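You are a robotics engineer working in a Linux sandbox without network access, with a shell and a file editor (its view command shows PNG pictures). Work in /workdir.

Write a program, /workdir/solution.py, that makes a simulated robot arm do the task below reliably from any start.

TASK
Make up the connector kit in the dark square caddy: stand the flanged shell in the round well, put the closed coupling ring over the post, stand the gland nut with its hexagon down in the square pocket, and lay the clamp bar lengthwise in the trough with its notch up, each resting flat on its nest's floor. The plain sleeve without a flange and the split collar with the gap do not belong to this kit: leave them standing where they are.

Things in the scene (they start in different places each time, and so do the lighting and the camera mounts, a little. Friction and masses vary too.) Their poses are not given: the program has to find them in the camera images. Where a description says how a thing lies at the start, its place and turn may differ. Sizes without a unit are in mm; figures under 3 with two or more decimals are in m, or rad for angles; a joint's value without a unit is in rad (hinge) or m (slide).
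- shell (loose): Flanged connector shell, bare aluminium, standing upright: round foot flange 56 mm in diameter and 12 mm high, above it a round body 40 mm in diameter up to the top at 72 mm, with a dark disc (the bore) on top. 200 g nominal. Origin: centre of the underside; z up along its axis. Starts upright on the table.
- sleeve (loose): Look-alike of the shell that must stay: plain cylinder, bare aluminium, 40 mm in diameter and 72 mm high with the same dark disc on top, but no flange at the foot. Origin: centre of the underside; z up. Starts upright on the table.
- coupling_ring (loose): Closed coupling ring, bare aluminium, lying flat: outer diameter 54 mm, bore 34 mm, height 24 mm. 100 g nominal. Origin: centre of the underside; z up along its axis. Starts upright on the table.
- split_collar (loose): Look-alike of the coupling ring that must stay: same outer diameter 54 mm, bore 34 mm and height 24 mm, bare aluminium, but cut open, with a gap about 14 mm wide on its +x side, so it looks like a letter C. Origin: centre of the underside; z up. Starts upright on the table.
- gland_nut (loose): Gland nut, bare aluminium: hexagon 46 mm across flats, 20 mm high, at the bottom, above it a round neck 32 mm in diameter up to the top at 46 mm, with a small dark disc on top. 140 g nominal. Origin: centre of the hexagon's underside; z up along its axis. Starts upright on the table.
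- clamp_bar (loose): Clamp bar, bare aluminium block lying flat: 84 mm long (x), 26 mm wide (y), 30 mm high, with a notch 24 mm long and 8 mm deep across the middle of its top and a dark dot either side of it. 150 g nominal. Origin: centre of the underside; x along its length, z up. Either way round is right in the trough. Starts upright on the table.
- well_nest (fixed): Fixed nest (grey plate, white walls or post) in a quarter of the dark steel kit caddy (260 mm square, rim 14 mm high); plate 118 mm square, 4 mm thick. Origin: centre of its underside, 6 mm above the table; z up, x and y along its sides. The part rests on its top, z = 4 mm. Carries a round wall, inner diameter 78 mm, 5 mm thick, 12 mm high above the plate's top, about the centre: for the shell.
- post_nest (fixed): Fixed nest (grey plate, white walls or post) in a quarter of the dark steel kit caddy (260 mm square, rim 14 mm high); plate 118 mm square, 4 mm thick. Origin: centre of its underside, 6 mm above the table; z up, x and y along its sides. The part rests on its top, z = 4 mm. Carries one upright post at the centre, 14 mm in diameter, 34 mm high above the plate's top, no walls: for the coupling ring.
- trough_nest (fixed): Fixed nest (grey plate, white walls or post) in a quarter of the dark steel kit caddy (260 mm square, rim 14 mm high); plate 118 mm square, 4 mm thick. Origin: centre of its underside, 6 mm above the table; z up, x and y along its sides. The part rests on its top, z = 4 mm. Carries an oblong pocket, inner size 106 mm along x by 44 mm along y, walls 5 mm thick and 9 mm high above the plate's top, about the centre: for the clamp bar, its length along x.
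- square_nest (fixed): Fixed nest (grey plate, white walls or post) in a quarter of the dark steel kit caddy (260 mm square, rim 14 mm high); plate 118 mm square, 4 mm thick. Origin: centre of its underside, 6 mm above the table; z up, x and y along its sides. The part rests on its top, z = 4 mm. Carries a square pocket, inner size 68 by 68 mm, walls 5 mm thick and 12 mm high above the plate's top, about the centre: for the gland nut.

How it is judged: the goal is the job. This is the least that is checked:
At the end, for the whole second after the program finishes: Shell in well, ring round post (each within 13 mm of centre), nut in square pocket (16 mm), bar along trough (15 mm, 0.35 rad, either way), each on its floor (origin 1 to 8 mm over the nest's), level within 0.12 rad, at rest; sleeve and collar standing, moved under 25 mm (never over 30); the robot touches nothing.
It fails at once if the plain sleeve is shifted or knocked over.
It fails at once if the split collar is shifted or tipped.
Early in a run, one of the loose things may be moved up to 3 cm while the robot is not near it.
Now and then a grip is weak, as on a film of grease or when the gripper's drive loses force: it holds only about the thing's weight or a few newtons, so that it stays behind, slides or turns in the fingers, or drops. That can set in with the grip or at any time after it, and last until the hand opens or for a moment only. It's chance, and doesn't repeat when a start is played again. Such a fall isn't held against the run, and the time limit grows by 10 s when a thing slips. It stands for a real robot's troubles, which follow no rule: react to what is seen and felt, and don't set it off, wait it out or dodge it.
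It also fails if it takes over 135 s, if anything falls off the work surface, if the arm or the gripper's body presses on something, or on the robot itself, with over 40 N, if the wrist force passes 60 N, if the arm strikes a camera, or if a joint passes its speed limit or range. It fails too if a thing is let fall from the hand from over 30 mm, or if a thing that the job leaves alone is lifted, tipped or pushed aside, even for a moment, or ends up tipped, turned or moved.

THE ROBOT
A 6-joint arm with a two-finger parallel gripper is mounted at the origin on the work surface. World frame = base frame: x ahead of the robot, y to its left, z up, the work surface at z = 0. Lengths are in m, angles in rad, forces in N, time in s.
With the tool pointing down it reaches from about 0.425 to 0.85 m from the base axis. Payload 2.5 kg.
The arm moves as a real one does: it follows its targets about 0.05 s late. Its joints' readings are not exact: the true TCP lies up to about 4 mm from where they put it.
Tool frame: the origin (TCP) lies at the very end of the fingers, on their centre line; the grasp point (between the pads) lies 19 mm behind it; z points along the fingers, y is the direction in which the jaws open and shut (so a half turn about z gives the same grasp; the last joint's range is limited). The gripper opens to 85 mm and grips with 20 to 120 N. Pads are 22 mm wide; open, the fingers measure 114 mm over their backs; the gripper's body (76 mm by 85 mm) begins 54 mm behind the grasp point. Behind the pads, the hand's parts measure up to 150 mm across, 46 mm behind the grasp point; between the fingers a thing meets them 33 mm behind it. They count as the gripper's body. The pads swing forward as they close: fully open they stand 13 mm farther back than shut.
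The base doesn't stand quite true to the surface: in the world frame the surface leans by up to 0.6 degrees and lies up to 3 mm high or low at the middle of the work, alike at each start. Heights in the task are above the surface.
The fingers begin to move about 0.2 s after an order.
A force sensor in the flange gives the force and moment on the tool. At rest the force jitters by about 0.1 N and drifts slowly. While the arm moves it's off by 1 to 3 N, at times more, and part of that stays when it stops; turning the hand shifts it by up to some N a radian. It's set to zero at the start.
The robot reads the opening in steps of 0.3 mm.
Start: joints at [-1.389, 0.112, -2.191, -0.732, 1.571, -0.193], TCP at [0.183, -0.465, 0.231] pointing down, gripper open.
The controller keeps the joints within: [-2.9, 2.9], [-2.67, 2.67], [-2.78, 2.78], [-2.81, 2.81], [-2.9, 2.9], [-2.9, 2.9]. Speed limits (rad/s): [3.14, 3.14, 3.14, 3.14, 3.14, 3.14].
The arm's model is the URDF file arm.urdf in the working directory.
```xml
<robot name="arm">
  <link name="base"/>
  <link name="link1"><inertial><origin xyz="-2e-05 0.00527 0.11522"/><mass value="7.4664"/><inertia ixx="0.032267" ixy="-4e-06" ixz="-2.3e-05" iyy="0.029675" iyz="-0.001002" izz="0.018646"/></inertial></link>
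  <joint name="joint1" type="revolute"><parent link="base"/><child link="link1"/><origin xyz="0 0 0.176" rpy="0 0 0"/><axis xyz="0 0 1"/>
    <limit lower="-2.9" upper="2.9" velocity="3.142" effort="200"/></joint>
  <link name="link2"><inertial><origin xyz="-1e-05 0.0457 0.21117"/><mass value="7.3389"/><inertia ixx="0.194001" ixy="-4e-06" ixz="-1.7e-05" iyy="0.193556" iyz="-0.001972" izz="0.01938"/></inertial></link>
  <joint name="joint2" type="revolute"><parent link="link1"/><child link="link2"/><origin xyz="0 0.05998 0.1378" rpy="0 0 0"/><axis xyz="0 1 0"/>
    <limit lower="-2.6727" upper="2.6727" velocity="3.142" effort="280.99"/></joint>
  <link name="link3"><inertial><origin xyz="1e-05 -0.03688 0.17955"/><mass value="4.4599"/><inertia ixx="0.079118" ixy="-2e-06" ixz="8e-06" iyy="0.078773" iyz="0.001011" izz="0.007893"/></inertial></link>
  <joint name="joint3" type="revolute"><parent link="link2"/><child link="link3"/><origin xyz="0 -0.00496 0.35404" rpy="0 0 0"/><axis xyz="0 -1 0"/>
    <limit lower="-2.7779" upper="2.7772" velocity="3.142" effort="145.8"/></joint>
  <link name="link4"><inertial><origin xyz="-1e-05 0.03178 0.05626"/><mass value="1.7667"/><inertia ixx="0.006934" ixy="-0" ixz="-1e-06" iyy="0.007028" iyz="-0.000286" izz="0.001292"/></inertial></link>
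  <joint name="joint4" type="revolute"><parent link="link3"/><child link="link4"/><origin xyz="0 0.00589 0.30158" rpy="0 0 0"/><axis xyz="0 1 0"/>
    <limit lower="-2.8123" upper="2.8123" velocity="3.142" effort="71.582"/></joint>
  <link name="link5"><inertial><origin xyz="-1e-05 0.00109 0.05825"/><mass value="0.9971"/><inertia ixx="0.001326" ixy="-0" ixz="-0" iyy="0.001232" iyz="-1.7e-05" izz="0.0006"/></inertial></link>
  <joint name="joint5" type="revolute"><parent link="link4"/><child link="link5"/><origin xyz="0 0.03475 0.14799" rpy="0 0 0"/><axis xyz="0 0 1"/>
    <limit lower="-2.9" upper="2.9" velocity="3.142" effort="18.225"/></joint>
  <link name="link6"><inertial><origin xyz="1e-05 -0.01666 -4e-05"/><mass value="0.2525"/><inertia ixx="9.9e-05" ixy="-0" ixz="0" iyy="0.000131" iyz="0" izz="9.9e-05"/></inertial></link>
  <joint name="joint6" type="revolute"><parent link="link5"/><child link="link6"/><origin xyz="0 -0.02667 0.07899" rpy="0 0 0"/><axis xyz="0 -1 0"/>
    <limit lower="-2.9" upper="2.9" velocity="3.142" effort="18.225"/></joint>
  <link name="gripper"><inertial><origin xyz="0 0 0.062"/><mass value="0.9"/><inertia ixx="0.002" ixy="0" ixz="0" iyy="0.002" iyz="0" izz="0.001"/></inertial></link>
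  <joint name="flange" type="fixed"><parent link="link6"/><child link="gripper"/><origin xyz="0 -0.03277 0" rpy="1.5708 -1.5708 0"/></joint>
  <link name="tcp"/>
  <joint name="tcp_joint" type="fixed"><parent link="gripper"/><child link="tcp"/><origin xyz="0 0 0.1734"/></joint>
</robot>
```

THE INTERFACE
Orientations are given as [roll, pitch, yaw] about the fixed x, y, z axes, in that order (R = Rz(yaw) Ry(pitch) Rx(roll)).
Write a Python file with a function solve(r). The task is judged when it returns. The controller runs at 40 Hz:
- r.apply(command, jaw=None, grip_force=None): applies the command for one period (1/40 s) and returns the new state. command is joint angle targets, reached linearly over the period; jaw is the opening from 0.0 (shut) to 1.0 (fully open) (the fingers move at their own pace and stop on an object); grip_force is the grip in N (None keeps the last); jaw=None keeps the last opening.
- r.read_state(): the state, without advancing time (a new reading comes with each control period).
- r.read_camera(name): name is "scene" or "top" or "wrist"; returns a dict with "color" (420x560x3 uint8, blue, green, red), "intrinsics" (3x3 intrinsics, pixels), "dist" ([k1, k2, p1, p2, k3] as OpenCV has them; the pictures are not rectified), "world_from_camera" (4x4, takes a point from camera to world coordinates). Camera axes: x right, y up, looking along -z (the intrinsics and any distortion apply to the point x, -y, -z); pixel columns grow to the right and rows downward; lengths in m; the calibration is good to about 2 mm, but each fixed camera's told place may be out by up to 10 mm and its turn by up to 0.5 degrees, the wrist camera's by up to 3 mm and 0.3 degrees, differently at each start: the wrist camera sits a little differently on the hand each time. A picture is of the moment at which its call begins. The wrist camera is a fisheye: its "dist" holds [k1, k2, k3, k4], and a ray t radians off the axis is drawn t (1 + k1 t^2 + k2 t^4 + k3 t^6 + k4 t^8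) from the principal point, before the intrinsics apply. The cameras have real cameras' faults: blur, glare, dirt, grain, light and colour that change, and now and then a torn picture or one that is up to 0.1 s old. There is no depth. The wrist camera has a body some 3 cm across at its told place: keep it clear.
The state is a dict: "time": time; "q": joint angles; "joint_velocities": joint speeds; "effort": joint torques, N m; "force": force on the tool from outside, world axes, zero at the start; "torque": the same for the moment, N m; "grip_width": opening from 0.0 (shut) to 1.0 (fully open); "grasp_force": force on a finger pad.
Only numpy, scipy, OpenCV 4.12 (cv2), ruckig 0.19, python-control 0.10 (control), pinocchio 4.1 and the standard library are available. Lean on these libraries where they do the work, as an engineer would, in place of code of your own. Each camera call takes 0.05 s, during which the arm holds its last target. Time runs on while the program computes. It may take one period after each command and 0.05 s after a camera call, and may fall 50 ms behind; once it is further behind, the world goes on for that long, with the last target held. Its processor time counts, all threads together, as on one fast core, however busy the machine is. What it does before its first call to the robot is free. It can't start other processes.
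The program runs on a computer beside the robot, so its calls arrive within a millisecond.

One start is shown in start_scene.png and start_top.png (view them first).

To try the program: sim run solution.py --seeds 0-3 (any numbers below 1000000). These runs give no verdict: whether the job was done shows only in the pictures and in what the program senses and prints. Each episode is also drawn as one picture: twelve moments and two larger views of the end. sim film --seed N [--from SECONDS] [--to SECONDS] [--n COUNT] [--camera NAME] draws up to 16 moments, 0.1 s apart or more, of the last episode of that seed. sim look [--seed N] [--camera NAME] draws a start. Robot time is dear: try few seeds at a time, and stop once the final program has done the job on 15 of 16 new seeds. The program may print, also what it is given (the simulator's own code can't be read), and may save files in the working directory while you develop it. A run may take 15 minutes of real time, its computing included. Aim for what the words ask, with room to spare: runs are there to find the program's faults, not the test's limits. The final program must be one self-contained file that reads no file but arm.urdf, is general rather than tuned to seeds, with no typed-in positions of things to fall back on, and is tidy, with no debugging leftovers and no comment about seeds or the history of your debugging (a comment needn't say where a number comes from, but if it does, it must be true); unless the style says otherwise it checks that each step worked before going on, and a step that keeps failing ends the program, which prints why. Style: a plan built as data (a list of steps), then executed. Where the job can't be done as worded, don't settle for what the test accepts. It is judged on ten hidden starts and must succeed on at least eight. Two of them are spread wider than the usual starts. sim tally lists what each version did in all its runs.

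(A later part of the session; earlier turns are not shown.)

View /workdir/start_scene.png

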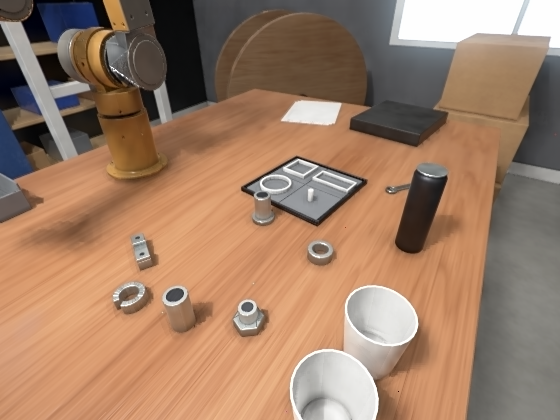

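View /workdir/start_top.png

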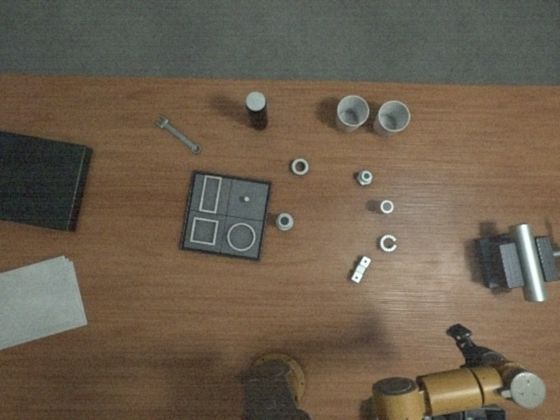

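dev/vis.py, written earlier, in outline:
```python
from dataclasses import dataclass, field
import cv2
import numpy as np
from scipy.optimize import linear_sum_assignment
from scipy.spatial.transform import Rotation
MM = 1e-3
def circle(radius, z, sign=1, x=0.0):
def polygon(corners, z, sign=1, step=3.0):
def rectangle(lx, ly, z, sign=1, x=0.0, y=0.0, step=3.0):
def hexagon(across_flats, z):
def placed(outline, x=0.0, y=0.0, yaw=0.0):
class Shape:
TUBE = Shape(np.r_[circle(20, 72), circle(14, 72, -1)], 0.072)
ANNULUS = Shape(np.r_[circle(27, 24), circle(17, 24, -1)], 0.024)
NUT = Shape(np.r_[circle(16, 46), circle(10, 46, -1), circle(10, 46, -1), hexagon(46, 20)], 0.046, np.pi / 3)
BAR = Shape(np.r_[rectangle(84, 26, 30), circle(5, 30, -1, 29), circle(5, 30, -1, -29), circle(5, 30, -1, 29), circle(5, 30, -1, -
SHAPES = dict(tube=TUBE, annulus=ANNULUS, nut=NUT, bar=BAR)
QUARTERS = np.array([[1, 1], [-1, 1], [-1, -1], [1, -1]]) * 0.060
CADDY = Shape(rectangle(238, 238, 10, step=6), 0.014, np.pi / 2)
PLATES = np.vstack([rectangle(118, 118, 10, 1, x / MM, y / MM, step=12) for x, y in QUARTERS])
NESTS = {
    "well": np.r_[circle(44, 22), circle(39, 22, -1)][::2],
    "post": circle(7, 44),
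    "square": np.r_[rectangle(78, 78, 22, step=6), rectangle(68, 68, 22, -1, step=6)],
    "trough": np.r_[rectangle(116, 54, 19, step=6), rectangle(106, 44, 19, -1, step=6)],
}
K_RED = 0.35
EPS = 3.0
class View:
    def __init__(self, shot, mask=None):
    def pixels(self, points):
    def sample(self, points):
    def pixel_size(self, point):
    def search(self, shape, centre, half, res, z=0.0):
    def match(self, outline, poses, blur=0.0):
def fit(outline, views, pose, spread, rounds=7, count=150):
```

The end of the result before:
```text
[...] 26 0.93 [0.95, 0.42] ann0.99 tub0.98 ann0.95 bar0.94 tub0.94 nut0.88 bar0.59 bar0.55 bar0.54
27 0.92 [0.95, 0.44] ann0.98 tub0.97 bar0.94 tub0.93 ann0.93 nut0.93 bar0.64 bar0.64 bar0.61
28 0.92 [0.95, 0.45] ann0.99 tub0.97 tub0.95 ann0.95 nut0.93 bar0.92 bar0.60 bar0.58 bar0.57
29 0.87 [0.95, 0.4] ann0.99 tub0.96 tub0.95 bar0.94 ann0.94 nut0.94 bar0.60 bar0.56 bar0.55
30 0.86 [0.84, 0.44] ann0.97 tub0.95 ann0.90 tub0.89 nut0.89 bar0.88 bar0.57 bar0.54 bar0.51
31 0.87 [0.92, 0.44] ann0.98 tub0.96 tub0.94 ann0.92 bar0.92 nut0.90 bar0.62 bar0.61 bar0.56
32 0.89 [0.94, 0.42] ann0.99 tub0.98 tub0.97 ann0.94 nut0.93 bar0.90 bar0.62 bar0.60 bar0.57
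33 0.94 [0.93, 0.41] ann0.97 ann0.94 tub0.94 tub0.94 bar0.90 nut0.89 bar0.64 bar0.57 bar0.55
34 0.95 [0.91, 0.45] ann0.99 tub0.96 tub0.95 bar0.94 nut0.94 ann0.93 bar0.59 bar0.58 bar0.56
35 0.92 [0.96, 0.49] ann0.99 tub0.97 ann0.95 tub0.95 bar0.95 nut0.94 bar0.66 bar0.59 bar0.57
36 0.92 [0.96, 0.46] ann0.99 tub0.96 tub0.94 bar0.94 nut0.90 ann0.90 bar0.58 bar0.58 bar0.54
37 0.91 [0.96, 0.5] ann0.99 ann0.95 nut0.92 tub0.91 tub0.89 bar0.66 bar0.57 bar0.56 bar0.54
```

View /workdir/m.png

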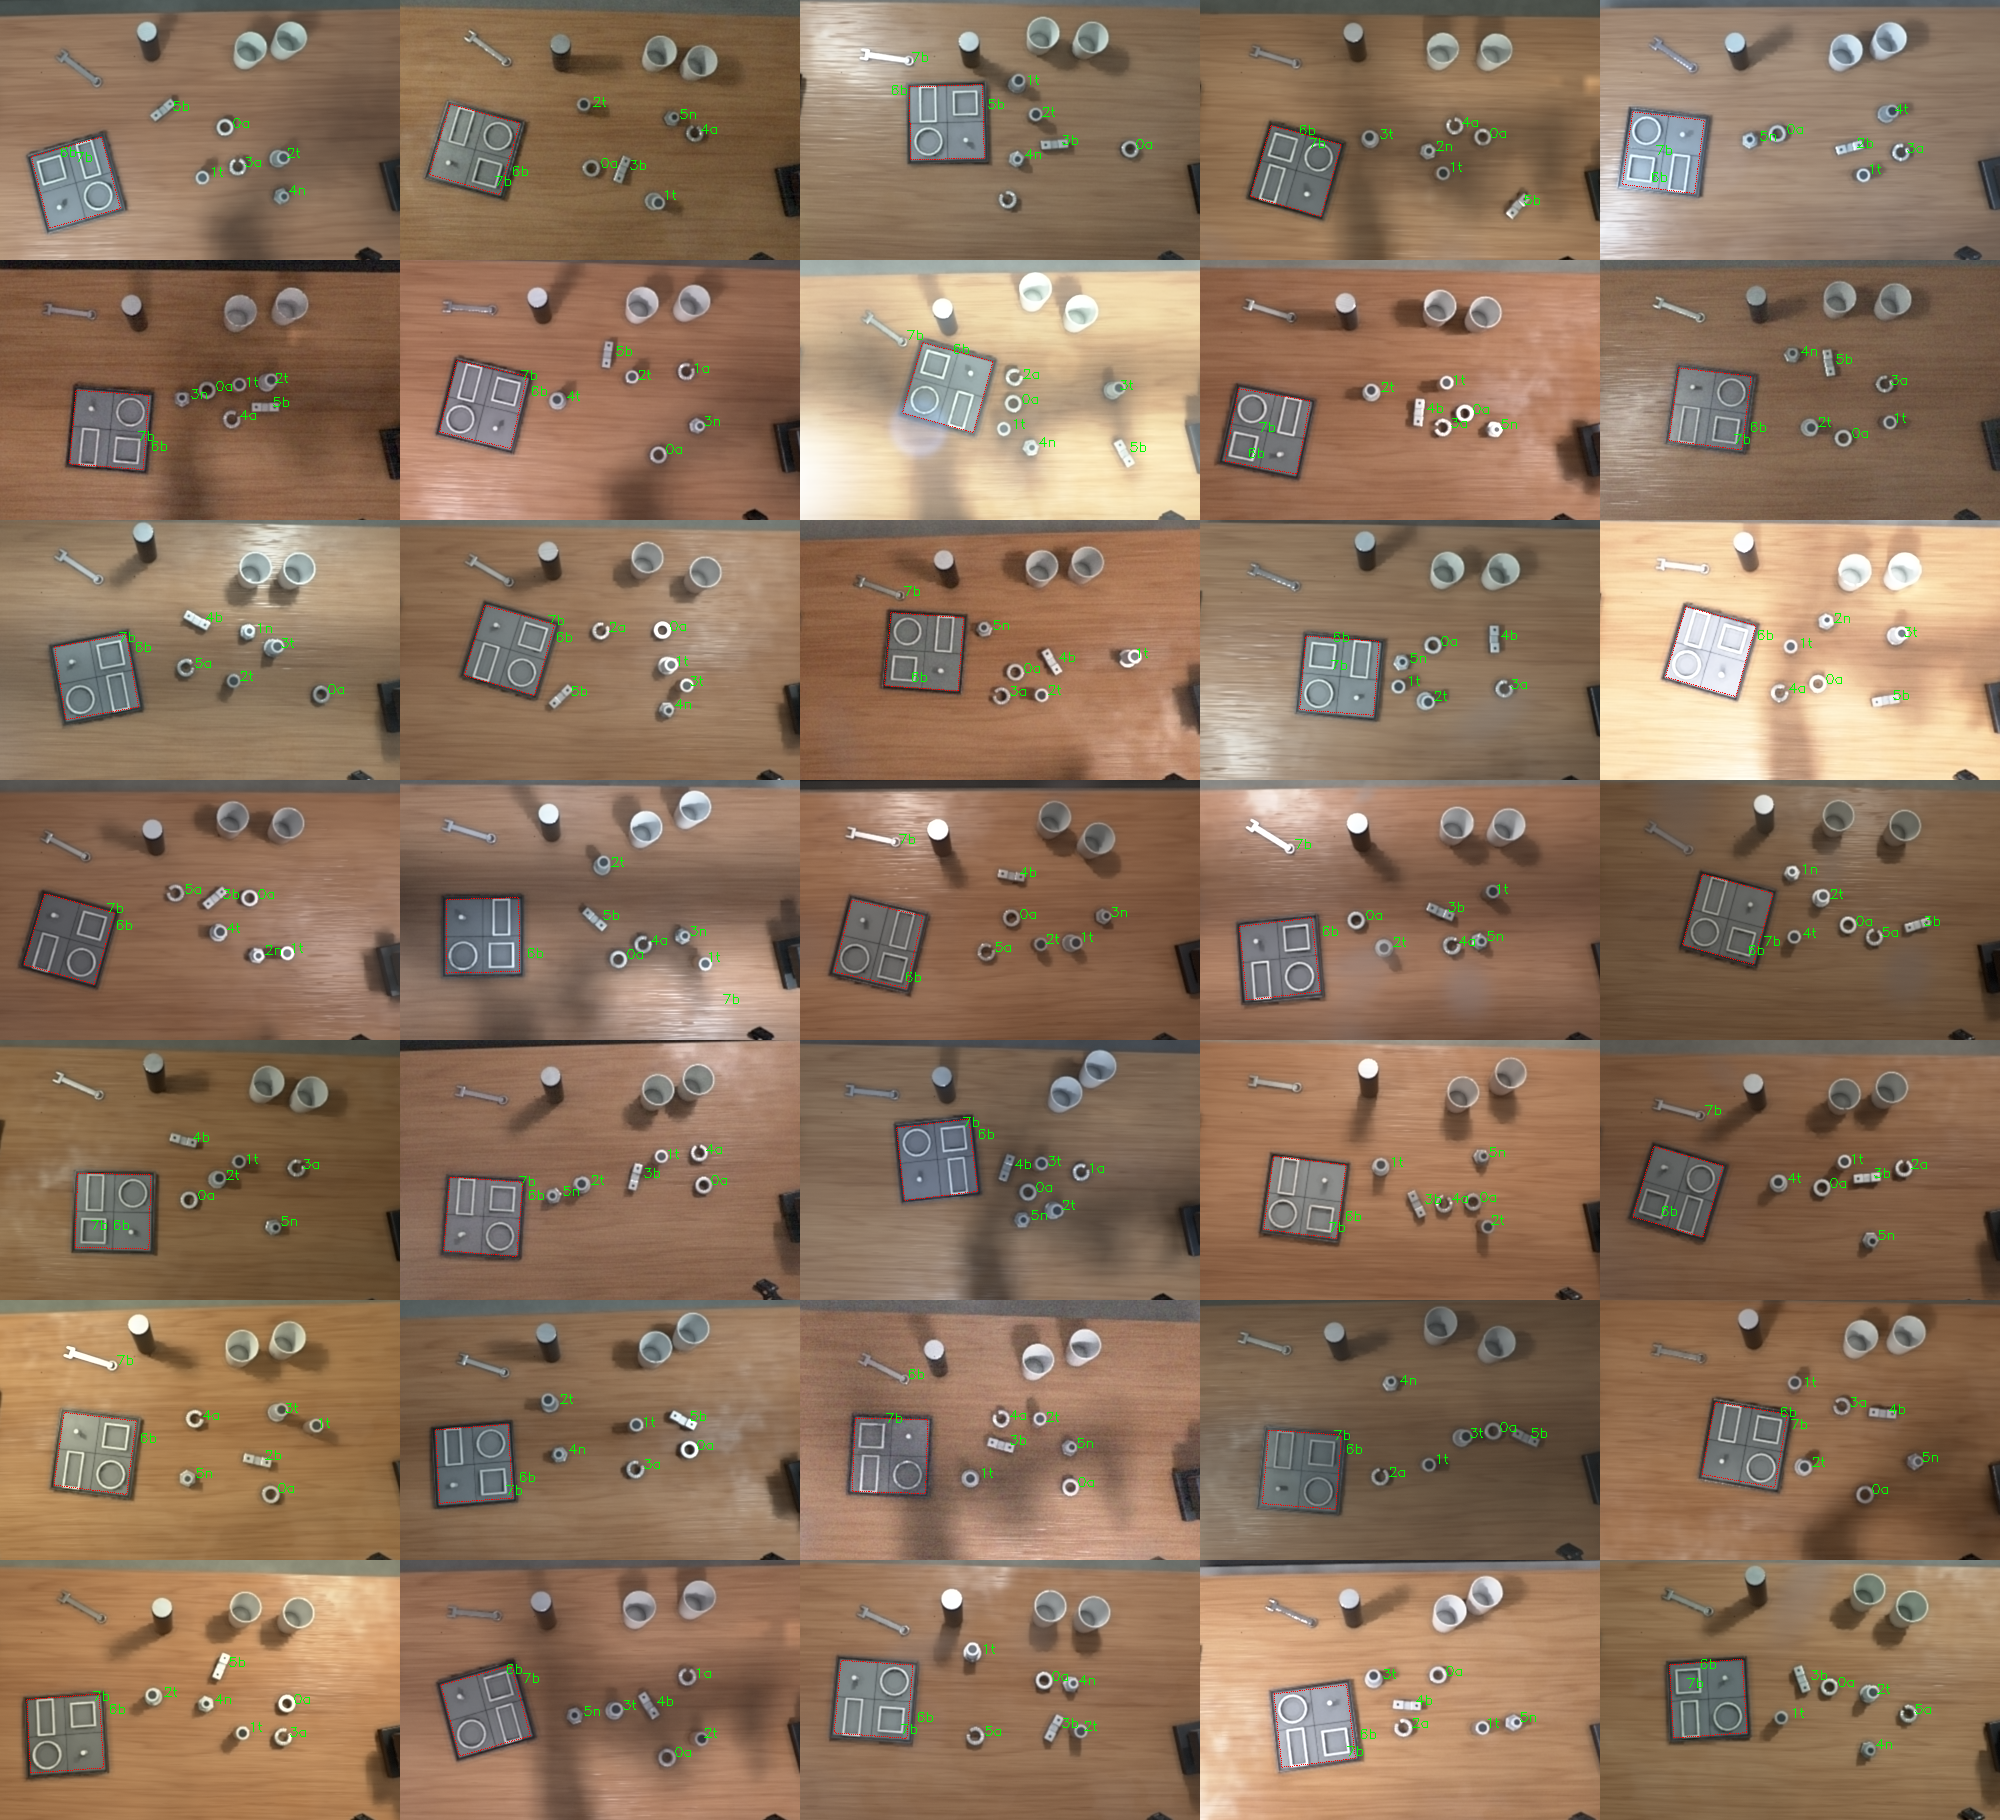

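```bash
cd /workdir; cat > dev/t2.py <<'E'
import sys,pickle,glob,time; sys.path.insert(0,'dev')
from vis import *
np.set_printoptions(precision=1,suppress=True,linewidth=200)
mask=np.zeros((420,560),bool); mask[270:]=True
FL=circle(28,12)
for f in sorted(glob.glob('data/a_*')):
    D=pickle.load(open(f,'rb')); v=View(D[0]); W=[View(c,mask) for c in D if c['name']=='wrist'][::2]
    cand=[]
    for n,s in SHAPES.items():
        g,sc,y=v.search(s,(.5,0),(.35,.7),.0025); r=np.linalg.norm(g,axis=-1); sc[(r<.3)|(r>.85)]=0
        cand+=[(a,n,p) for a,p in peaks(g,sc,y,.7)]
    cand.sort(key=lambda a:-a[0]); keep=[]
    for a in cand:
        if all(np.linalg.norm(a[2][:2]-b[2][:2])>.05 for b in keep): keep.append(a)
    print(f)
    for a,n,p in keep:
        s=SHAPES[n]; print(' ',n,p[:2]*1e3,'r',np.linalg.norm(p[:2]).round(3)); seen=[]
        for k,w in enumerate(W):
            if np.isnan(w.match(s.outline,p)).mean()>.1: continue
            t=time.process_time()
            g,sc,y=w.search(s,p[:2],(.04,.04),.0015); pk=peaks(g,sc,y,.3,most=1)
            if not pk: print('none'); continue
            q,e=fit(s.outline,[w],pk[0][1],[.002,.002,0,0,0,.04*(s.period>0)])
            t=time.process_time()-t
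            q2,e2=fit(s.outline,[w],q,[.002,.002,.004,0,0,.02*(s.period>0)],rounds=9)
            x=''
            if n=='tube':
                m=w.match(FL,q,.002)[0]; x=f'flange {np.nanmean(m):.2f} {np.sort(m)[len(m)//2:].mean():.2f}'
            if n=='annulus':
                m=w.sample((circle(22,24)[:,:3]+q[:3])[None])[0]; m=(m+np.roll(m,1)+np.roll(m,-1))/3;  x=f'gap {np.nanmin(m):.0f} {np.nanmedian(m):.0f}'
                m=w.match(s.outline,q)[0][:54]; x+=' %.2f'%np.nanmin(np.convolve(np.r_[m,m[:3]],np.ones(3)/3,'valid'))
            print('    ',k,round(pk[0][0],2),round(e,2),q[:3]*1e3,q2[:3]*1e3,round(e2,2),x,round(t,3)); seen.append(w); last=q
        if len(seen)>1:
            q,e=fit(s.outline,seen,last,[.002,.002,.004,0,0,.02*(s.period>0)],rounds=9); print('     all',q[:3]*1e3,round(e,2))
    g,sc,y=v.search(CADDY,(.5,0),(.35,.7),.004); p=peaks(g,sc,y,.2,.1,1)[0][1]
    p,e=fit(PLATES,[v],p,[.003,.003,0,0,0,.02]); print('caddy',p[:3]*1e3,np.degrees(p[5]),e)
    tab=np.array([[max(np.nanmean(v.match(placed(o,*qq,t),p)) for t in (0,np.pi/2)) for qq in QUARTERS] for o in NESTS.values()]); print((tab*100).round())
    for ws in ([W[4]],[W[5]],W[4:6]):
        q,e=fit(PLATES,ws,p,[.008,.008,0,0,0,.02]); q,e=fit(PLATES,ws,q,[.002,.002,.004,0,0,.005],rounds=9); print('   ',q[:3]*1e3,np.degrees(q[5]).round(2),round(e,2))
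E
python dev/t2.py
```

```text
data/a_1799214094147.pkl
  annulus [ 512.5 -452.5] r 0.684
     0 0.99 0.96 [ 513.  -448.9    0. ] [ 513.5 -449.9   -5.8] 0.96 gap 98 100 0.92 0.011
     1 0.98 0.92 [ 511.5 -446.4    0. ] [ 509.6 -452.2   -7.5] 0.93 gap 73 83 0.86 0.01
     all [ 511.8 -448.8   -2.4] 0.91
  tube [712.5 -92.5] r 0.718
     3 0.99 0.92 [697.  -89.7   0. ] [695.7 -88.6   2. ] 0.93 flange 0.56 0.93 0.007
  tube [ 610. -145.] r 0.627
     1 0.99 0.97 [ 610.9 -139.1    0. ] [ 610.9 -139.    -0.7] 0.97 flange 0.35 0.82 0.008
     2 0.99 0.97 [ 610.4 -139.3    0. ] [ 610.4 -139.4    1.1] 0.97 flange 0.08 0.55 0.008
     all [ 610.5 -139.2    0.4] 0.97
  bar [ 520.  -212.5] r 0.562
     0 0.96 0.93 [ 524.3 -204.    -0. ] [ 523.6 -206.8    5.2] 0.93  0.066
     1 0.97 0.94 [ 522.4 -205.6    0. ] [ 522.8 -205.4    1.6] 0.94  0.066
     2 0.95 0.88 [ 521.4 -206.1    0. ] [ 522.5 -205.7    3.4] 0.89  0.066
     all [ 523.2 -205.7    4.7] 0.9
  annulus [342.5 -67.5] r 0.349
  nut [472.5 -95. ] r 0.482
     0 0.89 0.86 [475.  -83.9   0. ] [475.1 -87.4   4.1] 0.86  0.025
     1 0.92 0.89 [471.2 -85.6   0. ] [472.8 -86.6   3.8] 0.89  0.026
     4 0.86 0.8 [470.1 -86.8   0. ] [470.  -87.1  -0.4] 0.8  0.025
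     all [472.3 -85.8   1.7] 0.76
caddy [584.1 131.5   0. ] 2.817081162626954 0.5863526662190756
[[-2. 88.  3. 25.]
 [13.  4. 95.  7.]
 [-9. 16.  4. 90.]
 [90.  8.  6. -2.]]
    [585.7 140.1   6.6] 2.47 0.77
    [584.7 138.8   8.1] 2.32 0.59
    [585.2 139.5   7.7] 2.39 0.83
data/a_1799214094247.pkl
  annulus [ 580.  -122.5] r 0.593
     0 0.98 0.91 [ 593.1 -134.1    0. ] [ 593.3 -133.9   -0.3] 0.91 gap 60 67 0.79 0.01
     1 0.99 0.95 [ 589.6 -135.7    0. ] [ 589.4 -135.3   -3.6] 0.95 gap 83 87 0.91 0.009
     2 0.99 0.93 [ 589.  -135.8    0. ] [ 588.9 -135.6   -1.7] 0.93 gap 88 91 0.83 0.009
     4 0.86 0.74 [ 587.5 -134.4    0. ] [ 587.3 -137.5   -4.4] 0.75 gap 39 46 0.69 0.009
     all [ 588.9 -135.6   -1.2] 0.83
  tube [422.5 -45. ] r 0.425
  tube [ 477.5 -292.5] r 0.56
     0 0.96 0.89 [ 487.4 -304.8    0. ] [ 487.5 -303.4   -6.1] 0.91 flange 0.59 0.96 0.007
     1 0.97 0.88 [ 484.4 -305.8    0. ] [ 482.8 -307.5   -3.9] 0.89 flange 0.66 0.93 0.007
     all [ 486.3 -305.2    2.4] 0.8
  annulus [ 452.5 -160. ] r 0.48
     0 0.87 0.85 [ 465.3 -171.1    0. ] [ 465.3 -173.3    3.5] 0.85 gap 2 84 -0.51 0.008
     1 0.92 0.87 [ 462.1 -172.3    0. ] [ 463.5 -172.2    3.3] 0.87 gap 11 76 -0.06 0.009
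     4 0.67 0.59 [ 460.6 -169.3    0. ] [ 459.1 -174.1   -4.8] 0.59 gap 9 43 0.06 0.009
     all [ 462.5 -171.3   -1.1] 0.74
  bar [640.   72.5] r 0.644
     1 0.86 0.68 [649.1  62.7   0. ] [648.2  57.4   8.4] 0.7  0.065
     4 0.9 0.89 [648.7  60.7   0. ] [648.5  61.1   1. ] 0.89  0.065
     all [648.6  61.3   2.4] 0.81
  nut [ 360. -295.] r 0.465
     0 0.92 0.81 [ 367.6 -308.3    0. ] [ 365.7 -306.7   -6.1] 0.84  0.024
caddy [413.5 355.6   0. ] 15.489565743431726 0.5800280041164823
[[ 28.   2.  92.   3.]
 [ 11.  95.   4.  12.]
 [ 93.   2.  14. -12.]
 [  2.  10.   0.  92.]]
    [422.4 347.2   6.9] 15.26 0.52
    [421.5 342.3   7.3] 15.32 0.55
    [421.9 342.3   7.1] 15.28 0.41
data/a_1799214094269.pkl
  annulus [465. -35.] r 0.466
     1 0.99 0.95 [458.3 -35.3   0. ] [456.6 -33.7  -4.3] 0.95 gap 90 96 0.89 0.01
     3 0.99 0.94 [458.7 -39.3   0. ] [457.5 -40.   -3.5] 0.95 gap 106 110 0.85 0.009
     4 0.99 0.95 [455.  -35.2   0. ] [452.7 -39.   -6.3] 0.95 gap 94 102 0.93 0.009
     all [457.3 -36.9  -0.3] 0.7
  tube [ 362.5 -235. ] r 0.432
  tube [662.5  -7.5] r 0.663
     1 0.78 0.59 [654.7  -7.2   0. ] [653.8  -9.7   4.8] 0.6 flange 0.07 0.20 0.008
     3 0.99 0.95 [656.9 -13.1   0. ] [655.8 -12.9   2.2] 0.95 flange -0.01 0.18 0.008
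     all [652.9 -11.8   8.5] 0.75
  bar [ 462.5 -132.5] r 0.481
     0 0.79 0.66 [ 455.9 -132.3    0. ] [ 456.4 -136.     5.1] 0.66  0.067
     1 0.88 0.91 [ 454.2 -133.2    0. ] [ 453.2 -132.9   -1.8] 0.91  0.065
     4 0.81 0.78 [ 450.9 -132.4    0. ] [ 451.7 -130.6    2.1] 0.78  0.063
     all [ 452.9 -132.5    0.2] 0.68
  annulus [ 582.5 -365. ] r 0.687
     1 0.9 0.86 [ 573.5 -370.7    0. ] [ 573.9 -367.7    5.6] 0.87 gap 19 87 0.03 0.009
     2 0.89 0.84 [ 572.7 -371.1    0. ] [ 573.  -368.4    3.5] 0.85 gap 22 83 0.12 0.009
     all [ 573.1 -368.8    3. ] 0.85
  nut [ 630. -295.] r 0.696
     1 0.95 0.89 [ 631.1 -270.8    0. ] [ 631.2 -271.2   -1.5] 0.89  0.025
     2 0.92 0.86 [ 630.6 -271.5    0. ] [ 630.4 -270.6    2.3] 0.87  0.025
     all [ 630.5 -270.2    2.9] 0.87
caddy [519.5 339.9   0. ] 75.93503476037588 0.5457421938578287
[[  1.  27.  89.  -2.]
 [ 95.   4.   0.  27.]
 [  0.  90.  14. -13.]
 [  9.  -2.   5.  80.]]
    [512.1 337.1   7.2] 75.68 0.72
    [513.6 334.2   7.3] 75.52 0.6
    [513.3 334.9  10. ] 75.6 0.52
data/a_1799214094735.pkl
  annulus [ 560.  -302.5] r 0.636
     0 0.99 0.96 [ 573.  -309.5    0. ] [ 574.5 -308.2   -5.7] 0.97 gap 100 106 0.94 0.01
     1 0.99 0.96 [ 572.5 -307.2    0. ] [ 571.7 -310.6   -8.6] 0.97 gap 108 111 0.93 0.009
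     2 0.99 0.93 [ 572.  -307.4    0. ] [ 571.1 -311.1   -7. ] 0.96 gap 99 104 0.88 0.008
     all [ 572.2 -308.7   -2.5] 0.94
  tube [ 445. -170.] r 0.476
     0 0.99 0.95 [ 455.2 -174.1    0. ] [ 454.9 -171.5   -3.8] 0.95 flange -0.14 0.23 0.008
  nut [ 512.5 -130. ] r 0.529
     0 0.89 0.85 [ 525.4 -133.9   -0. ] [ 525.3 -133.7   -0.2] 0.85  0.024
     1 0.93 0.86 [ 523.9 -133.2    0. ] [ 522.9 -132.7   -4.8] 0.87  0.023
     2 0.94 0.81 [ 522.9 -133.6    0. ] [ 520.8 -132.6   -6.8] 0.86  0.025
     4 0.88 0.85 [ 522.7 -129.6    0. ] [ 522.7 -129.5    0.1] 0.85  0.025
     all [ 523.  -132.7   -2.8] 0.78
  tube [550.   52.5] r 0.553
     1 0.99 0.95 [562.3  54.6   0. ] [562.4  54.    0.8] 0.95 flange 0.69 0.97 0.008
     3 0.41 0.44 [552.4  68.3   0. ] [553.1  69.3  -5.2] 0.47 flange 0.83 nan 0.008
     4 0.98 0.94 [552.3  69.1   0. ] [551.9  67.8  -3.9] 0.94 flange 0.66 0.98 0.008
     all [552.9  68.9   0.3] 0.51
  annulus [ 592.5 -215. ] r 0.63
     0 0.92 0.88 [ 608.7 -218.7    0. ] [ 607.8 -219.9    2.7] 0.88 gap 15 94 0.04 0.009
     1 0.9 0.88 [ 607.2 -218.2    0. ] [ 607.2 -218.3   -0.9] 0.88 gap 18 114 -0.35 0.009
     2 0.9 0.88 [ 607.  -218.8    0. ] [ 607.  -218.7    0.1] 0.88 gap 12 112 -0.33 0.009
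     all [ 607.8 -218.7    0.5] 0.87
  bar [ 345. -410.] r 0.536
     0 0.93 0.85 [ 357.7 -415.8    0. ] [ 357.6 -415.8   -0.5] 0.85  0.063
caddy [449.3 289.6   0. ] 75.16424107332304 0.5574063724941678
[[  1.   2.  91.  28.]
 [ -3.  97.   3.   6.]
 [-10.   2.  17.  92.]
 [ 92.   7.   4.  -3.]]
    [457.5 291.3   6.7] 75.53 0.72
    [456.1 290.3   4.3] 75.49 0.72
    [457.1 290.7   6.4] 75.44 0.83
data/a_1799214105507.pkl
  annulus [582.5 -87.5] r 0.589
     0 0.89 0.84 [591.2 -81.2   0. ] [590.8 -82.3   1.2] 0.84 gap 77 87 0.90 0.009
     1 0.99 0.96 [588.4 -83.7   0. ] [588.5 -84.1   1.9] 0.96 gap 106 109 0.96 0.009
     2 0.99 0.95 [587.8 -83.6   0. ] [588.  -84.4   2.4] 0.96 gap 105 111 0.94 0.009
     3 0.99 0.96 [589.2 -88.3   0. ] [589.1 -87.7   1.3] 0.96 gap 107 110 0.95 0.008
     4 0.99 0.95 [586.1 -85.1   0. ] [586.2 -87.8  -3.7] 0.95 gap 98 105 0.93 0.008
     all [587.7 -85.    2.2] 0.85
  tube [ 597.5 -182.5] r 0.625
     0 0.99 0.95 [ 604.2 -176.6    0. ] [ 602.5 -179.8    4.6] 0.95 flange -0.02 0.28 0.007
     1 0.99 0.97 [ 601.  -180.2    0. ] [ 601.  -180.2    1.1] 0.97 flange 0.34 0.73 0.007
     2 0.99 0.97 [ 600.5 -180.7    0. ] [ 600.6 -180.6    2.5] 0.97 flange 0.56 0.97 0.007
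     all [ 601.  -180.4    5.9] 0.95
  tube [ 610.  -277.5] r 0.67
     0 0.99 0.96 [ 618. -276.    0.] [ 616.9 -277.     2.6] 0.96 flange 0.74 0.97 0.007
     1 0.98 0.95 [ 615.1 -278.8    0. ] [ 615.2 -279.8   -3.1] 0.95 flange 0.65 0.98 0.007
     2 0.99 0.96 [ 596.3 -289.1    0. ] [ 596.4 -288.7    0.7] 0.96 flange 0.70 0.98 0.007
     all [ 595.5 -294.3  -10.6] 0.39
  nut [555. -10.] r 0.555
     1 0.88 0.84 [561.6  -2.6   0. ] [562.3  -5.6   6.3] 0.85  0.024
     2 0.88 0.82 [560.6  -2.3   0. ] [561.7  -6.1   6.1] 0.84  0.024
     3 0.93 0.83 [562.6  -7.5   0. ] [562.5  -7.3   2.1] 0.83  0.024
     4 0.88 0.85 [559.7  -7.7   0. ] [560.3  -4.7   6. ] 0.85  0.025
     all [561.4  -5.8   5. ] 0.7
  annulus [ 490. -165.] r 0.517
     0 0.91 0.87 [ 498.1 -160.8    0. ] [ 497.9 -164.8    6.4] 0.88 gap 28 101 -0.08 0.009
     1 0.91 0.83 [ 495.6 -162.8    0. ] [ 497.6 -163.1    7. ] 0.84 gap 77 114 0.30 0.009
     2 0.93 0.82 [ 494.5 -163.2    0. ] [ 496.9 -163.4    5.8] 0.85 gap 61 114 0.13 0.009
     all [ 497.2 -163.4    5.5] 0.84
  bar [ 532.5 -270. ] r 0.597
     0 0.95 0.94 [ 536.6 -266.7    0. ] [ 535.4 -269.5    8.2] 0.95  0.066
     1 0.96 0.93 [ 535.1 -268.5    0. ] [ 535.7 -267.7    2.9] 0.93  0.064
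     2 0.96 0.91 [ 534.4 -269.3    0. ] [ 535.1 -268.5    2.6] 0.92  0.066
     all [ 535.8 -267.8    4.2] 0.93
caddy [454.6 216.9   0. ] 85.95782590152295 0.5690202713012695
[[ 0. 27. 88.  1.]
 [ 4. -3. -1. 95.]
 [-8. 90. 13.  0.]
 [90.  1.  5.  8.]]
    [461.5 222.4   9.2] 85.55 0.69
    [461.9 221.1   8.7] 85.48 0.63
    [461.9 221.7   9.7] 85.5 0.8
data/a_1799214105522.pkl
  annulus [557.5  12.5] r 0.558
     1 0.99 0.97 [584.1  -1.4   0. ] [583.8   1.1  -5.1] 0.97 gap 109 114 0.95 0.01
     2 0.99 0.96 [583.5  -1.3   0. ] [583.1   1.2  -3.8] 0.96 gap 113 114 0.89 0.009
     3 0.98 0.92 [582.7  -1.7   0. ] [583.1  -2.   -3.1] 0.93 gap 70 74 0.85 0.009
     4 0.98 0.9 [580.8  -1.6   0. ] [580.8  -5.3  -7. ] 0.91 gap 47 60 0.84 0.009
     all [582.5  -1.6  -0.5] 0.89
  tube [ 422.5 -242.5] r 0.487
     0 0.99 0.97 [ 430.4 -247.9    0. ] [ 429.6 -245.9   -4.4] 0.97 flange -0.11 0.06 0.008
  annulus [ 490. -375.] r 0.617
     0 0.9 0.88 [ 499.4 -383.2    0. ] [ 499.4 -383.2    0.1] 0.88 gap 3 78 -0.02 0.009
     1 0.89 0.88 [ 499. -380.    0.] [ 498.8 -380.4   -0.8] 0.88 gap 1 88 -0.26 0.009
     2 0.89 0.84 [ 498.3 -380.     0. ] [ 497.6 -381.4   -1.7] 0.84 gap -0 70 -0.16 0.008
     all [ 498.5 -382.5   -2.6] 0.83
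  tube [ 615.  -337.5] r 0.702
     1 0.98 0.91 [ 623.1 -343.3    0. ] [ 623.4 -345.4   -3.7] 0.92 flange 0.67 0.96 0.008
     2 0.98 0.88 [ 622.5 -343.8    0. ] [ 622.7 -345.5   -2.2] 0.89 flange 0.66 0.95 0.008
     all [ 622.7 -343.8   -0.3] 0.89
  nut [537.5  97.5] r 0.546
     1 0.76 0.68 [545.8 100.4   0. ] [544.8 105.3  -6.3] 0.68  0.025
     4 0.95 0.87 [542.9  98.    0. ] [542.2  96.8  -5.1] 0.88  0.025
     all [544.2  98.5   1.9] 0.66
  bar [ 510. -215.] r 0.553
     0 0.96 0.91 [ 517.6 -218.8   -0. ] [ 517.6 -218.7   -0.1] 0.91  0.065
     1 0.96 0.92 [ 517.5 -216.4    0. ] [ 517.8 -216.3    1.4] 0.92  0.066
     2 0.94 0.88 [ 516.6 -216.8    0. ] [ 517.1 -216.5    1.7] 0.88  0.066
     all [ 516.8 -217.1   -0.6] 0.87
caddy [507. 374.   0.] 82.26516279676291 0.5891844431559244
[[ 25.  -1.   3.  91.]
 [ 17.  20.  93.  11.]
 [ 82. -16.   3.  16.]
 [  2.  90.   2.   7.]]
    [512.  374.6   8.3] 82.34 0.8
    [510.6 375.8   8.9] 82.34 0.35
    [511.6 375.5   7. ] 82.11 0.78
```

```bash
cd /workdir; cat > dev/p2.py <<'E'
exec(open('dev/vis.py').read())
exec(open('dev/p1.py').read().split('def solve')[0])
def solve(r):
    st={'q':np.array(r.read_state()['q'])}; out=[]
    def go(p,yaw,jaw=None):
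        q=st['q']; q1=ik(p,yaw,q); i=InputParameter(6); i.current_position=q; i.target_position=q1; i.max_velocity=[1.5]*6; i.max_acceleration=[3]*6; i.max_jerk=[15]*6
        tr=Trajectory(6); Ruckig(6).calculate(i,tr)
        for t in np.arange(.025,tr.duration+.025,.025): s=r.apply(np.array(tr.at_time(min(t,tr.duration))[0]),jaw)
        st['q']=q1
        for k in range(8): s=r.apply(q1)
        return s
    v=View(r.read_camera('top')); P=[]
    for n,s in SHAPES.items():
        g,sc,y=v.search(s,(.5,0),(.35,.7),.0025); P+=[p[:2] for a,p in peaks(g,sc,y,.8)]
    g,sc,y=v.search(CADDY,(.5,.2),(.2,.3),.004); c=peaks(g,sc,y,.2,.1,1)[0][1]
    G=np.array([(x,y) for x in np.arange(.2,.7,.01) for y in np.arange(-.5,.5,.01) if .44<np.hypot(x,y)<.7 and np.linalg.norm(np.array(P)-[x,y],axis=1).min()>.1 and np.hypot(x-c[0],y-c[1])>.24])
    pts=[G[np.linalg.norm(G-t,axis=1).argmin()] for t in [(.3,-.4),(.62,-.3),(.43,-.05),(.66,0)]]+[c[:2]]
    go((.3,-.42,.2),-.9,0.)
    for k,p in enumerate(pts):
        yaw=np.arctan2(p[1],p[0]); go((*p,.13),yaw); z=.012+.01*(k==4); s=go((*p,z+.003),yaw); f0=s['force'][2]; log=[]
        while z>-.015:
            z-=.012/40; st['q']=ik((*p,z),yaw,st['q']); s=r.apply(st['q']); log.append((z*1e3,fk(s['q']).translation[2]*1e3,s['force'][2]-f0))
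            if log[-1][2]>8: break
        for _ in range(3): s=r.apply(st['q']); log.append((z*1e3,fk(s['q']).translation[2]*1e3,s['force'][2]-f0))
        print(p.round(2),np.round(log[-9:],1).tolist()); go((*p,.13),yaw)
    go((c[0]-.05,c[1],.25),0,1.); [r.apply(st['q']) for _ in range(20)]
    mask=np.zeros((420,560),bool); mask[270:]=True
    w=View(r.read_camera('wrist'),mask); q,e=fit(PLATES,[w],c,[.008,.008,0,0,0,.02]); q,e=fit(PLATES,[w],q,[.002,.002,.004,0,0,.005],rounds=9); print(q,e)
E
sim run dev/p2.py --seeds 1-3
```

```text
seed 1: ran (26.96 s, 0.83 s of it while the program computed)
  peaks (forces smoothed over 0.04 s; joint_speed as a share of its limit): {'wrist_N': 22.17, 'joint_speed': 0.39}
  printed:
    [ 0.3 -0.4] [[2.7, 3.2, 0.5], [2.4, 2.9, 0.9], [2.1, 2.6, 0.6], [1.8, 2.3, 0.8], [1.5, 2.0, 1.0], [1.2, 1.9, 9.9], [1.2, 1.9, 11.0], [1.2, 1.8, 15.9], [1.2, 1.8, 16.2]]
    [ 0.62 -0.3 ] [[2.7, 3.2, 0.2], [2.4, 2.9, -0.1], [2.1, 2.7, 5.1], [1.8, 2.7, 6.3], [1.5, 2.7, 3.6], [1.2, 2.6, 14.4], [1.2, 2.6, 13.5], [1.2, 2.6, 17.5], [1.2, 2.6, 17.6]]
    [ 0.52 -0.02] [[5.4, 6.0, -0.2], [5.1, 5.7, 0.3], [4.8, 5.4, -0.2], [4.5, 5.1, -0.2], [4.2, 4.8, -0.1], [3.9, 4.6, 8.8], [3.9, 4.6, 9.0], [3.9, 4.5, 15.5], [3.9, 4.5, 14.6]]
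    [ 0.68 -0.02] [[5.4, 6.1, 1.0], [5.1, 5.7, 1.5], [4.8, 5.4, 0.7], [4.5, 5.1, 0.7], [4.2, 4.8, 5.6], [3.9, 4.8, 8.0], [3.9, 4.8, 5.7], [3.9, 4.8, 13.6], [3.9, 4.8, 8.3]]
    [0.42 0.36] [[18.4, 19.5, 1.2], [18.1, 19.1, 1.0], [17.8, 18.8, 1.0], [17.5, 18.4, 0.7], [17.2, 18.1, 6.7], [16.9, 18.1, 9.3], [16.9, 18.1, 17.8], [16.9, 18.1, 18.2], [16.9, 18.1, 19.5]]
    [0.4218 0.3471 0.0082 0.     0.     0.2633] 0.8034308
seed 2: ran (26.62 s, 0.82 s of it while the program computed)
  peaks (forces smoothed over 0.04 s; joint_speed as a share of its limit): {'wrist_N': 21.04, 'joint_speed': 0.38}
  printed:
    [ 0.3 -0.4] [[2.7, 3.2, -0.2], [2.4, 2.9, -0.4], [2.1, 2.6, -0.7], [1.8, 2.3, -0.4], [1.5, 2.0, -0.2], [1.2, 1.9, 9.1], [1.2, 1.9, 9.6], [1.2, 1.8, 14.7], [1.2, 1.8, 15.3]]
    [ 0.54 -0.25] [[3.6, 4.1, 0.4], [3.3, 3.8, 0.2], [3.0, 3.5, 0.2], [2.7, 3.2, 0.4], [2.4, 2.9, 3.5], [2.1, 2.9, 8.4], [2.1, 2.9, 14.5], [2.1, 2.9, 15.9], [2.1, 2.9, 16.5]]
    [0.44 0.07] [[5.7, 6.3, 0.1], [5.4, 6.0, 0.4], [5.1, 5.7, 0.2], [4.8, 5.4, 0.1], [4.5, 5.2, 7.7], [4.2, 5.2, 8.5], [4.2, 5.1, 16.3], [4.2, 5.1, 19.6], [4.2, 5.1, 18.2]]
    [0.64 0.09] [[6.3, 7.0, 0.7], [6.0, 6.7, 0.4], [5.7, 6.4, 0.4], [5.4, 6.1, 0.2], [5.1, 5.7, 2.2], [4.8, 5.7, 8.9], [4.8, 5.7, 10.9], [4.8, 5.6, 15.0], [4.8, 5.7, 14.5]]
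    [0.52 0.34] [[18.4, 19.6, 0.5], [18.1, 19.2, 0.4], [17.8, 18.8, 0.2], [17.5, 18.4, -0.1], [17.2, 18.1, 1.1], [16.9, 18.0, 10.3], [16.9, 18.0, 11.2], [16.9, 18.0, 16.4], [16.9, 18.0, 15.2]]
    [0.5102 0.3374 0.0075 0.     0.     1.3205] 0.8917679
seed 3: ran (27.47 s, 0.82 s of it while the program computed)
  peaks (forces smoothed over 0.04 s; joint_speed as a share of its limit): {'wrist_N': 22.54, 'joint_speed': 0.44}
  printed:
    [ 0.3 -0.4] [[2.7, 3.2, 0.3], [2.4, 2.9, -0.0], [2.1, 2.6, -0.6], [1.8, 2.3, -0.3], [1.5, 2.0, -0.3], [1.2, 1.9, 9.0], [1.2, 1.9, 10.2], [1.2, 1.8, 15.1], [1.2, 1.8, 15.2]]
    [ 0.62 -0.3 ] [[2.7, 3.2, 0.8], [2.4, 2.9, 0.6], [2.1, 2.7, 4.8], [1.8, 2.7, 6.7], [1.5, 2.7, 4.2], [1.2, 2.6, 14.7], [1.2, 2.6, 14.5], [1.2, 2.6, 18.2], [1.2, 2.6, 18.2]]
    [ 0.41 -0.18] [[3.9, 4.5, 0.5], [3.6, 4.1, 0.7], [3.3, 3.8, 0.5], [3.0, 3.5, 0.7], [2.7, 3.2, 1.6], [2.4, 3.2, 9.1], [2.4, 3.2, 14.1], [2.4, 3.1, 16.3], [2.4, 3.1, 16.5]]
    [ 0.65 -0.24] [[3.9, 4.5, -0.2], [3.6, 4.2, -0.0], [3.3, 3.8, -0.5], [3.0, 3.5, -0.1], [2.7, 3.2, -0.5], [2.4, 3.1, 8.7], [2.4, 3.1, 3.5], [2.4, 3.1, 11.5], [2.4, 3.1, 5.2]]
    [0.58 0.13] [[16.6, 17.4, 0.1], [16.3, 17.0, 0.1], [16.0, 16.7, 0.5], [15.7, 16.4, 0.2], [15.4, 16.1, 2.0], [15.1, 16.0, 8.8], [15.1, 16.0, 12.2], [15.1, 16.0, 15.9], [15.1, 16.0, 15.8]]
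    [0.5859 0.1399 0.0067 0.     0.     0.0445] 0.9201960033840604
seed 1 drawn, picture: /workdir/pics/film_10_1.png
seed 2 drawn, picture: /workdir/pics/film_10_2.png
seed 3 drawn, picture: /workdir/pics/film_10_3.png
3 run
```

```bash
cd /workdir; cat > dev/t3.py <<'E'
import sys,pickle,glob,time; sys.path.insert(0,'dev')
from vis import *
ims=[]
for i in list(range(1,7))+list(range(8,37)):
    im=cv2.imread(f'pics/look_{i}.png'); c=cv2.GaussianBlur(im.astype('f4'),(0,0),1)
    w=(c[...,2]-c[...,0])/(c.sum(2)+30); med=np.median(w[110:300,120:450])
    loc=cv2.medianBlur(np.clip(w*600,0,255).astype('u1'),81)/600
    m=(w<0.4*loc).astype('u1'); m=cv2.morphologyEx(m,cv2.MORPH_OPEN,np.ones((5,5)))
    im[m>0]=im[m>0]//2+np.array([0,127,0],'u1'); ims.append(im[70:330,100:500])
cv2.imwrite('m.png',np.vstack([np.hstack(ims[i:i+5]) for i in range(0,35,5)]))
E
python dev/t3.py
```

View /workdir/m.png

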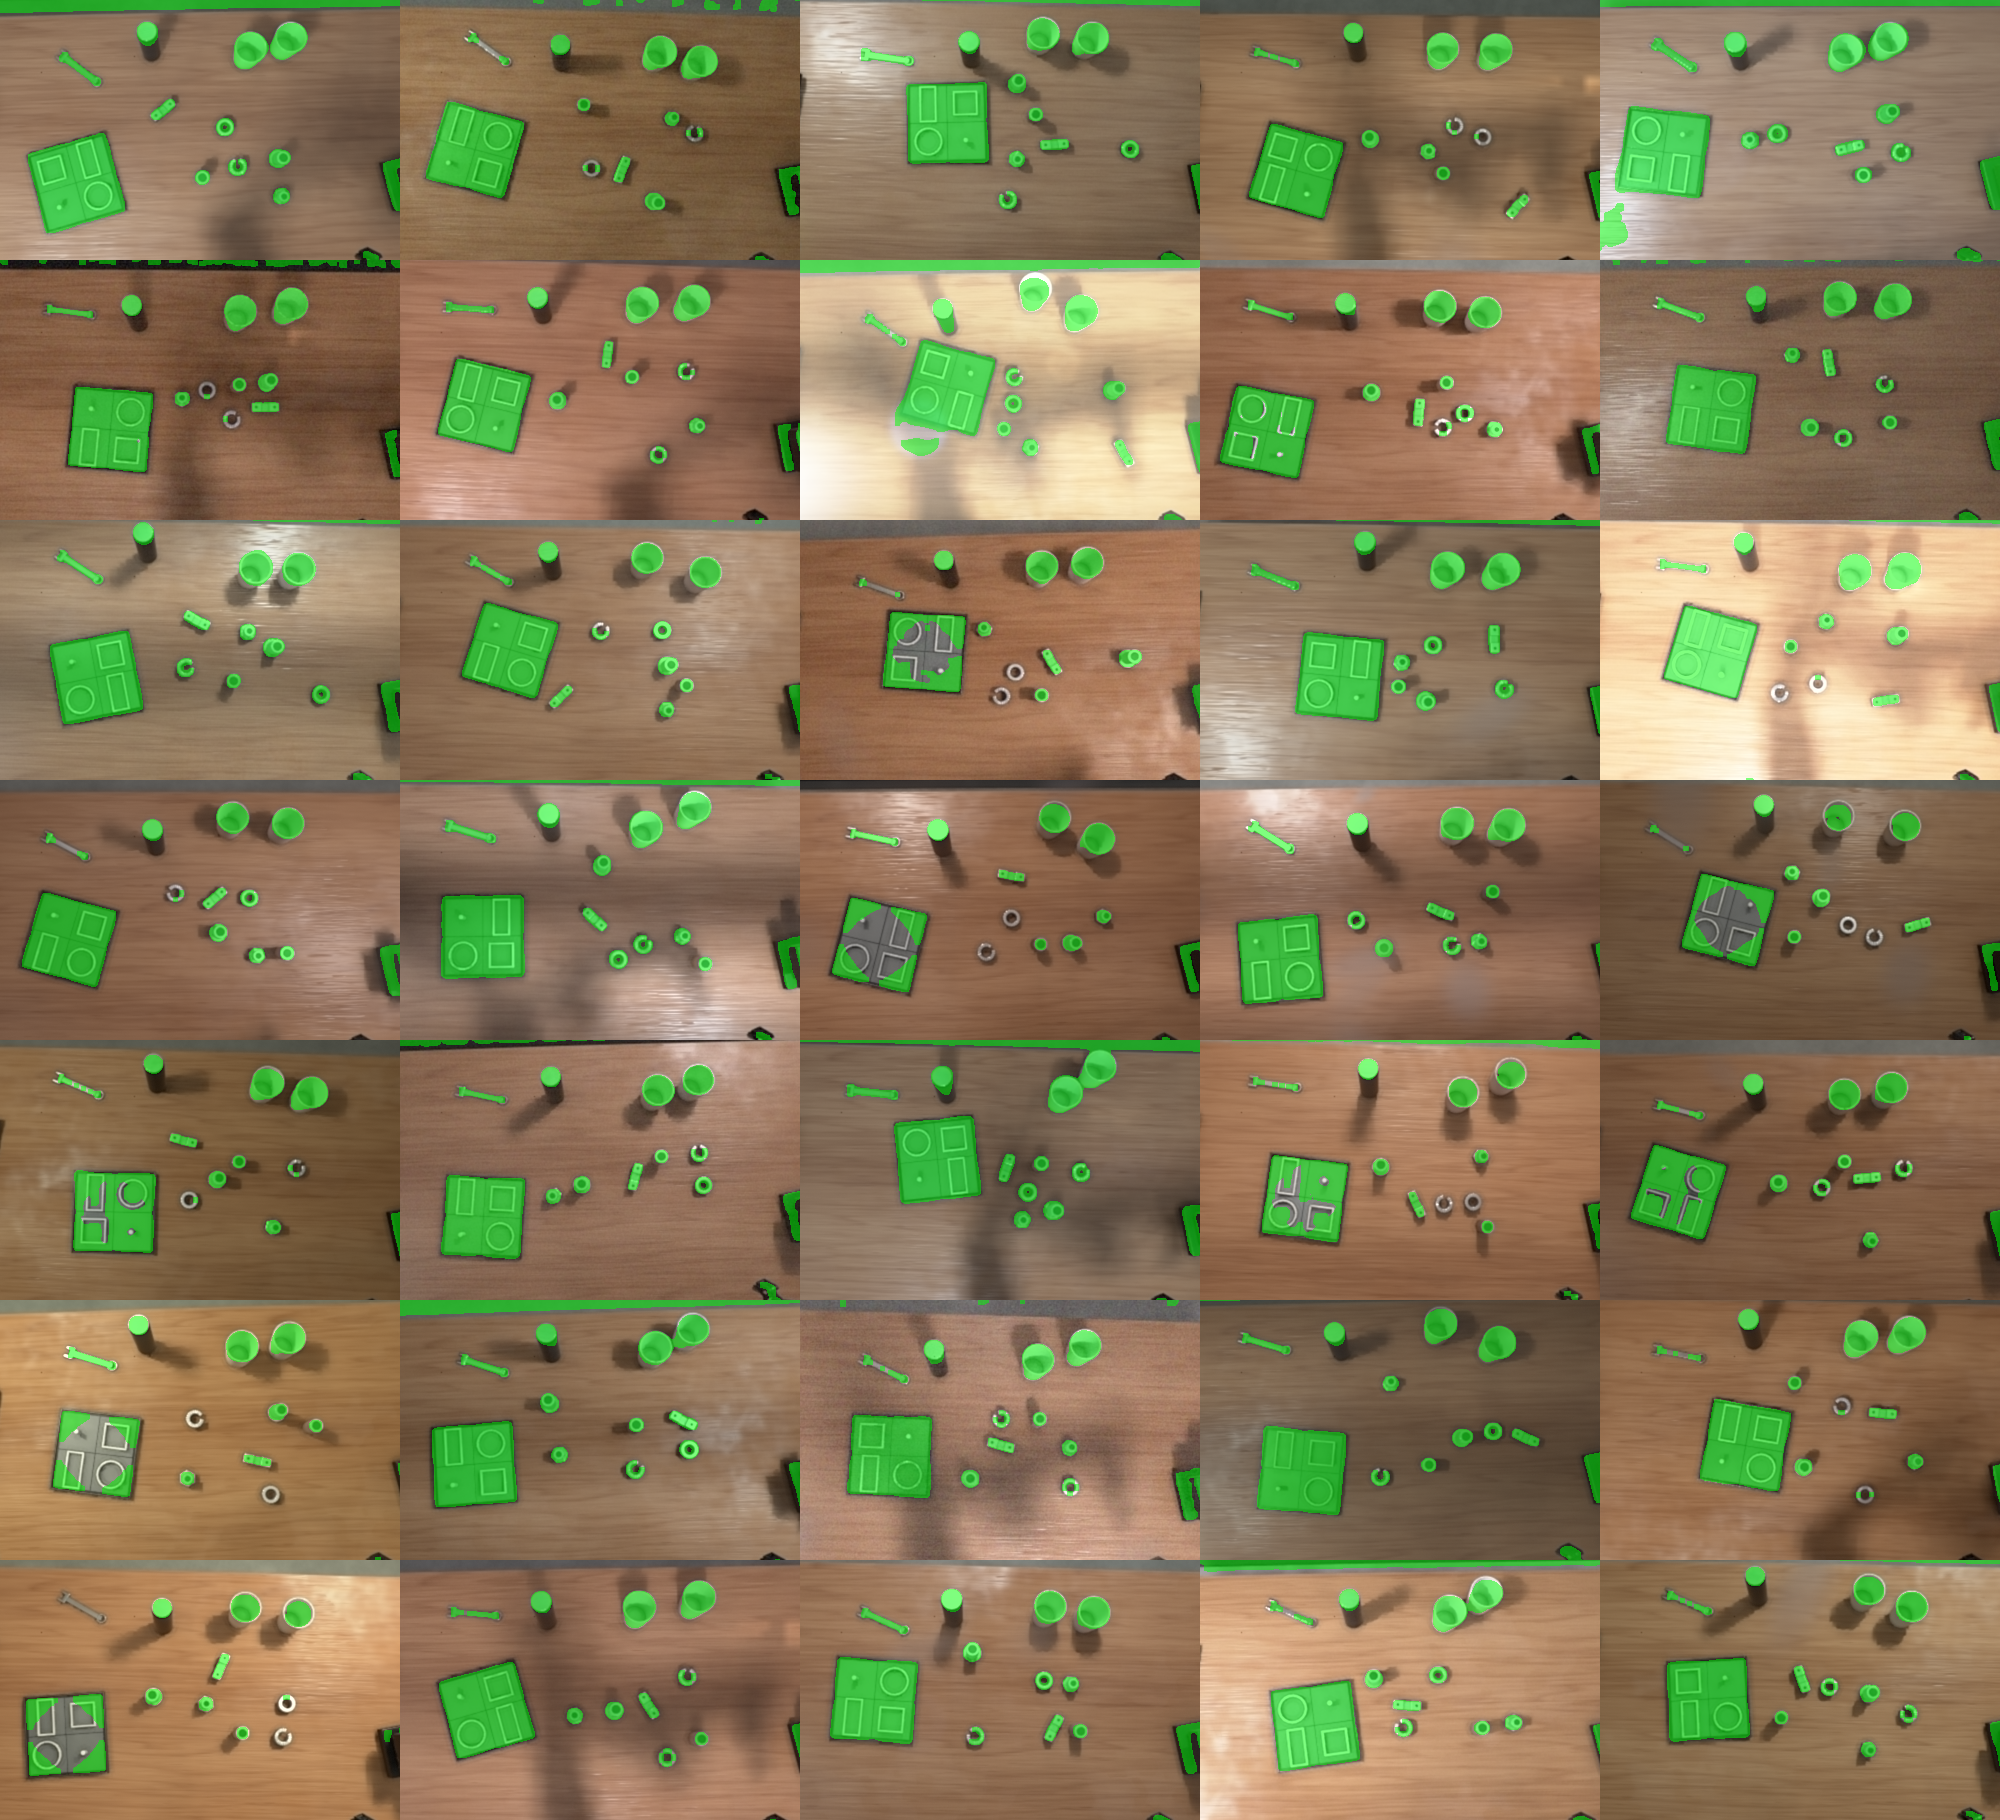

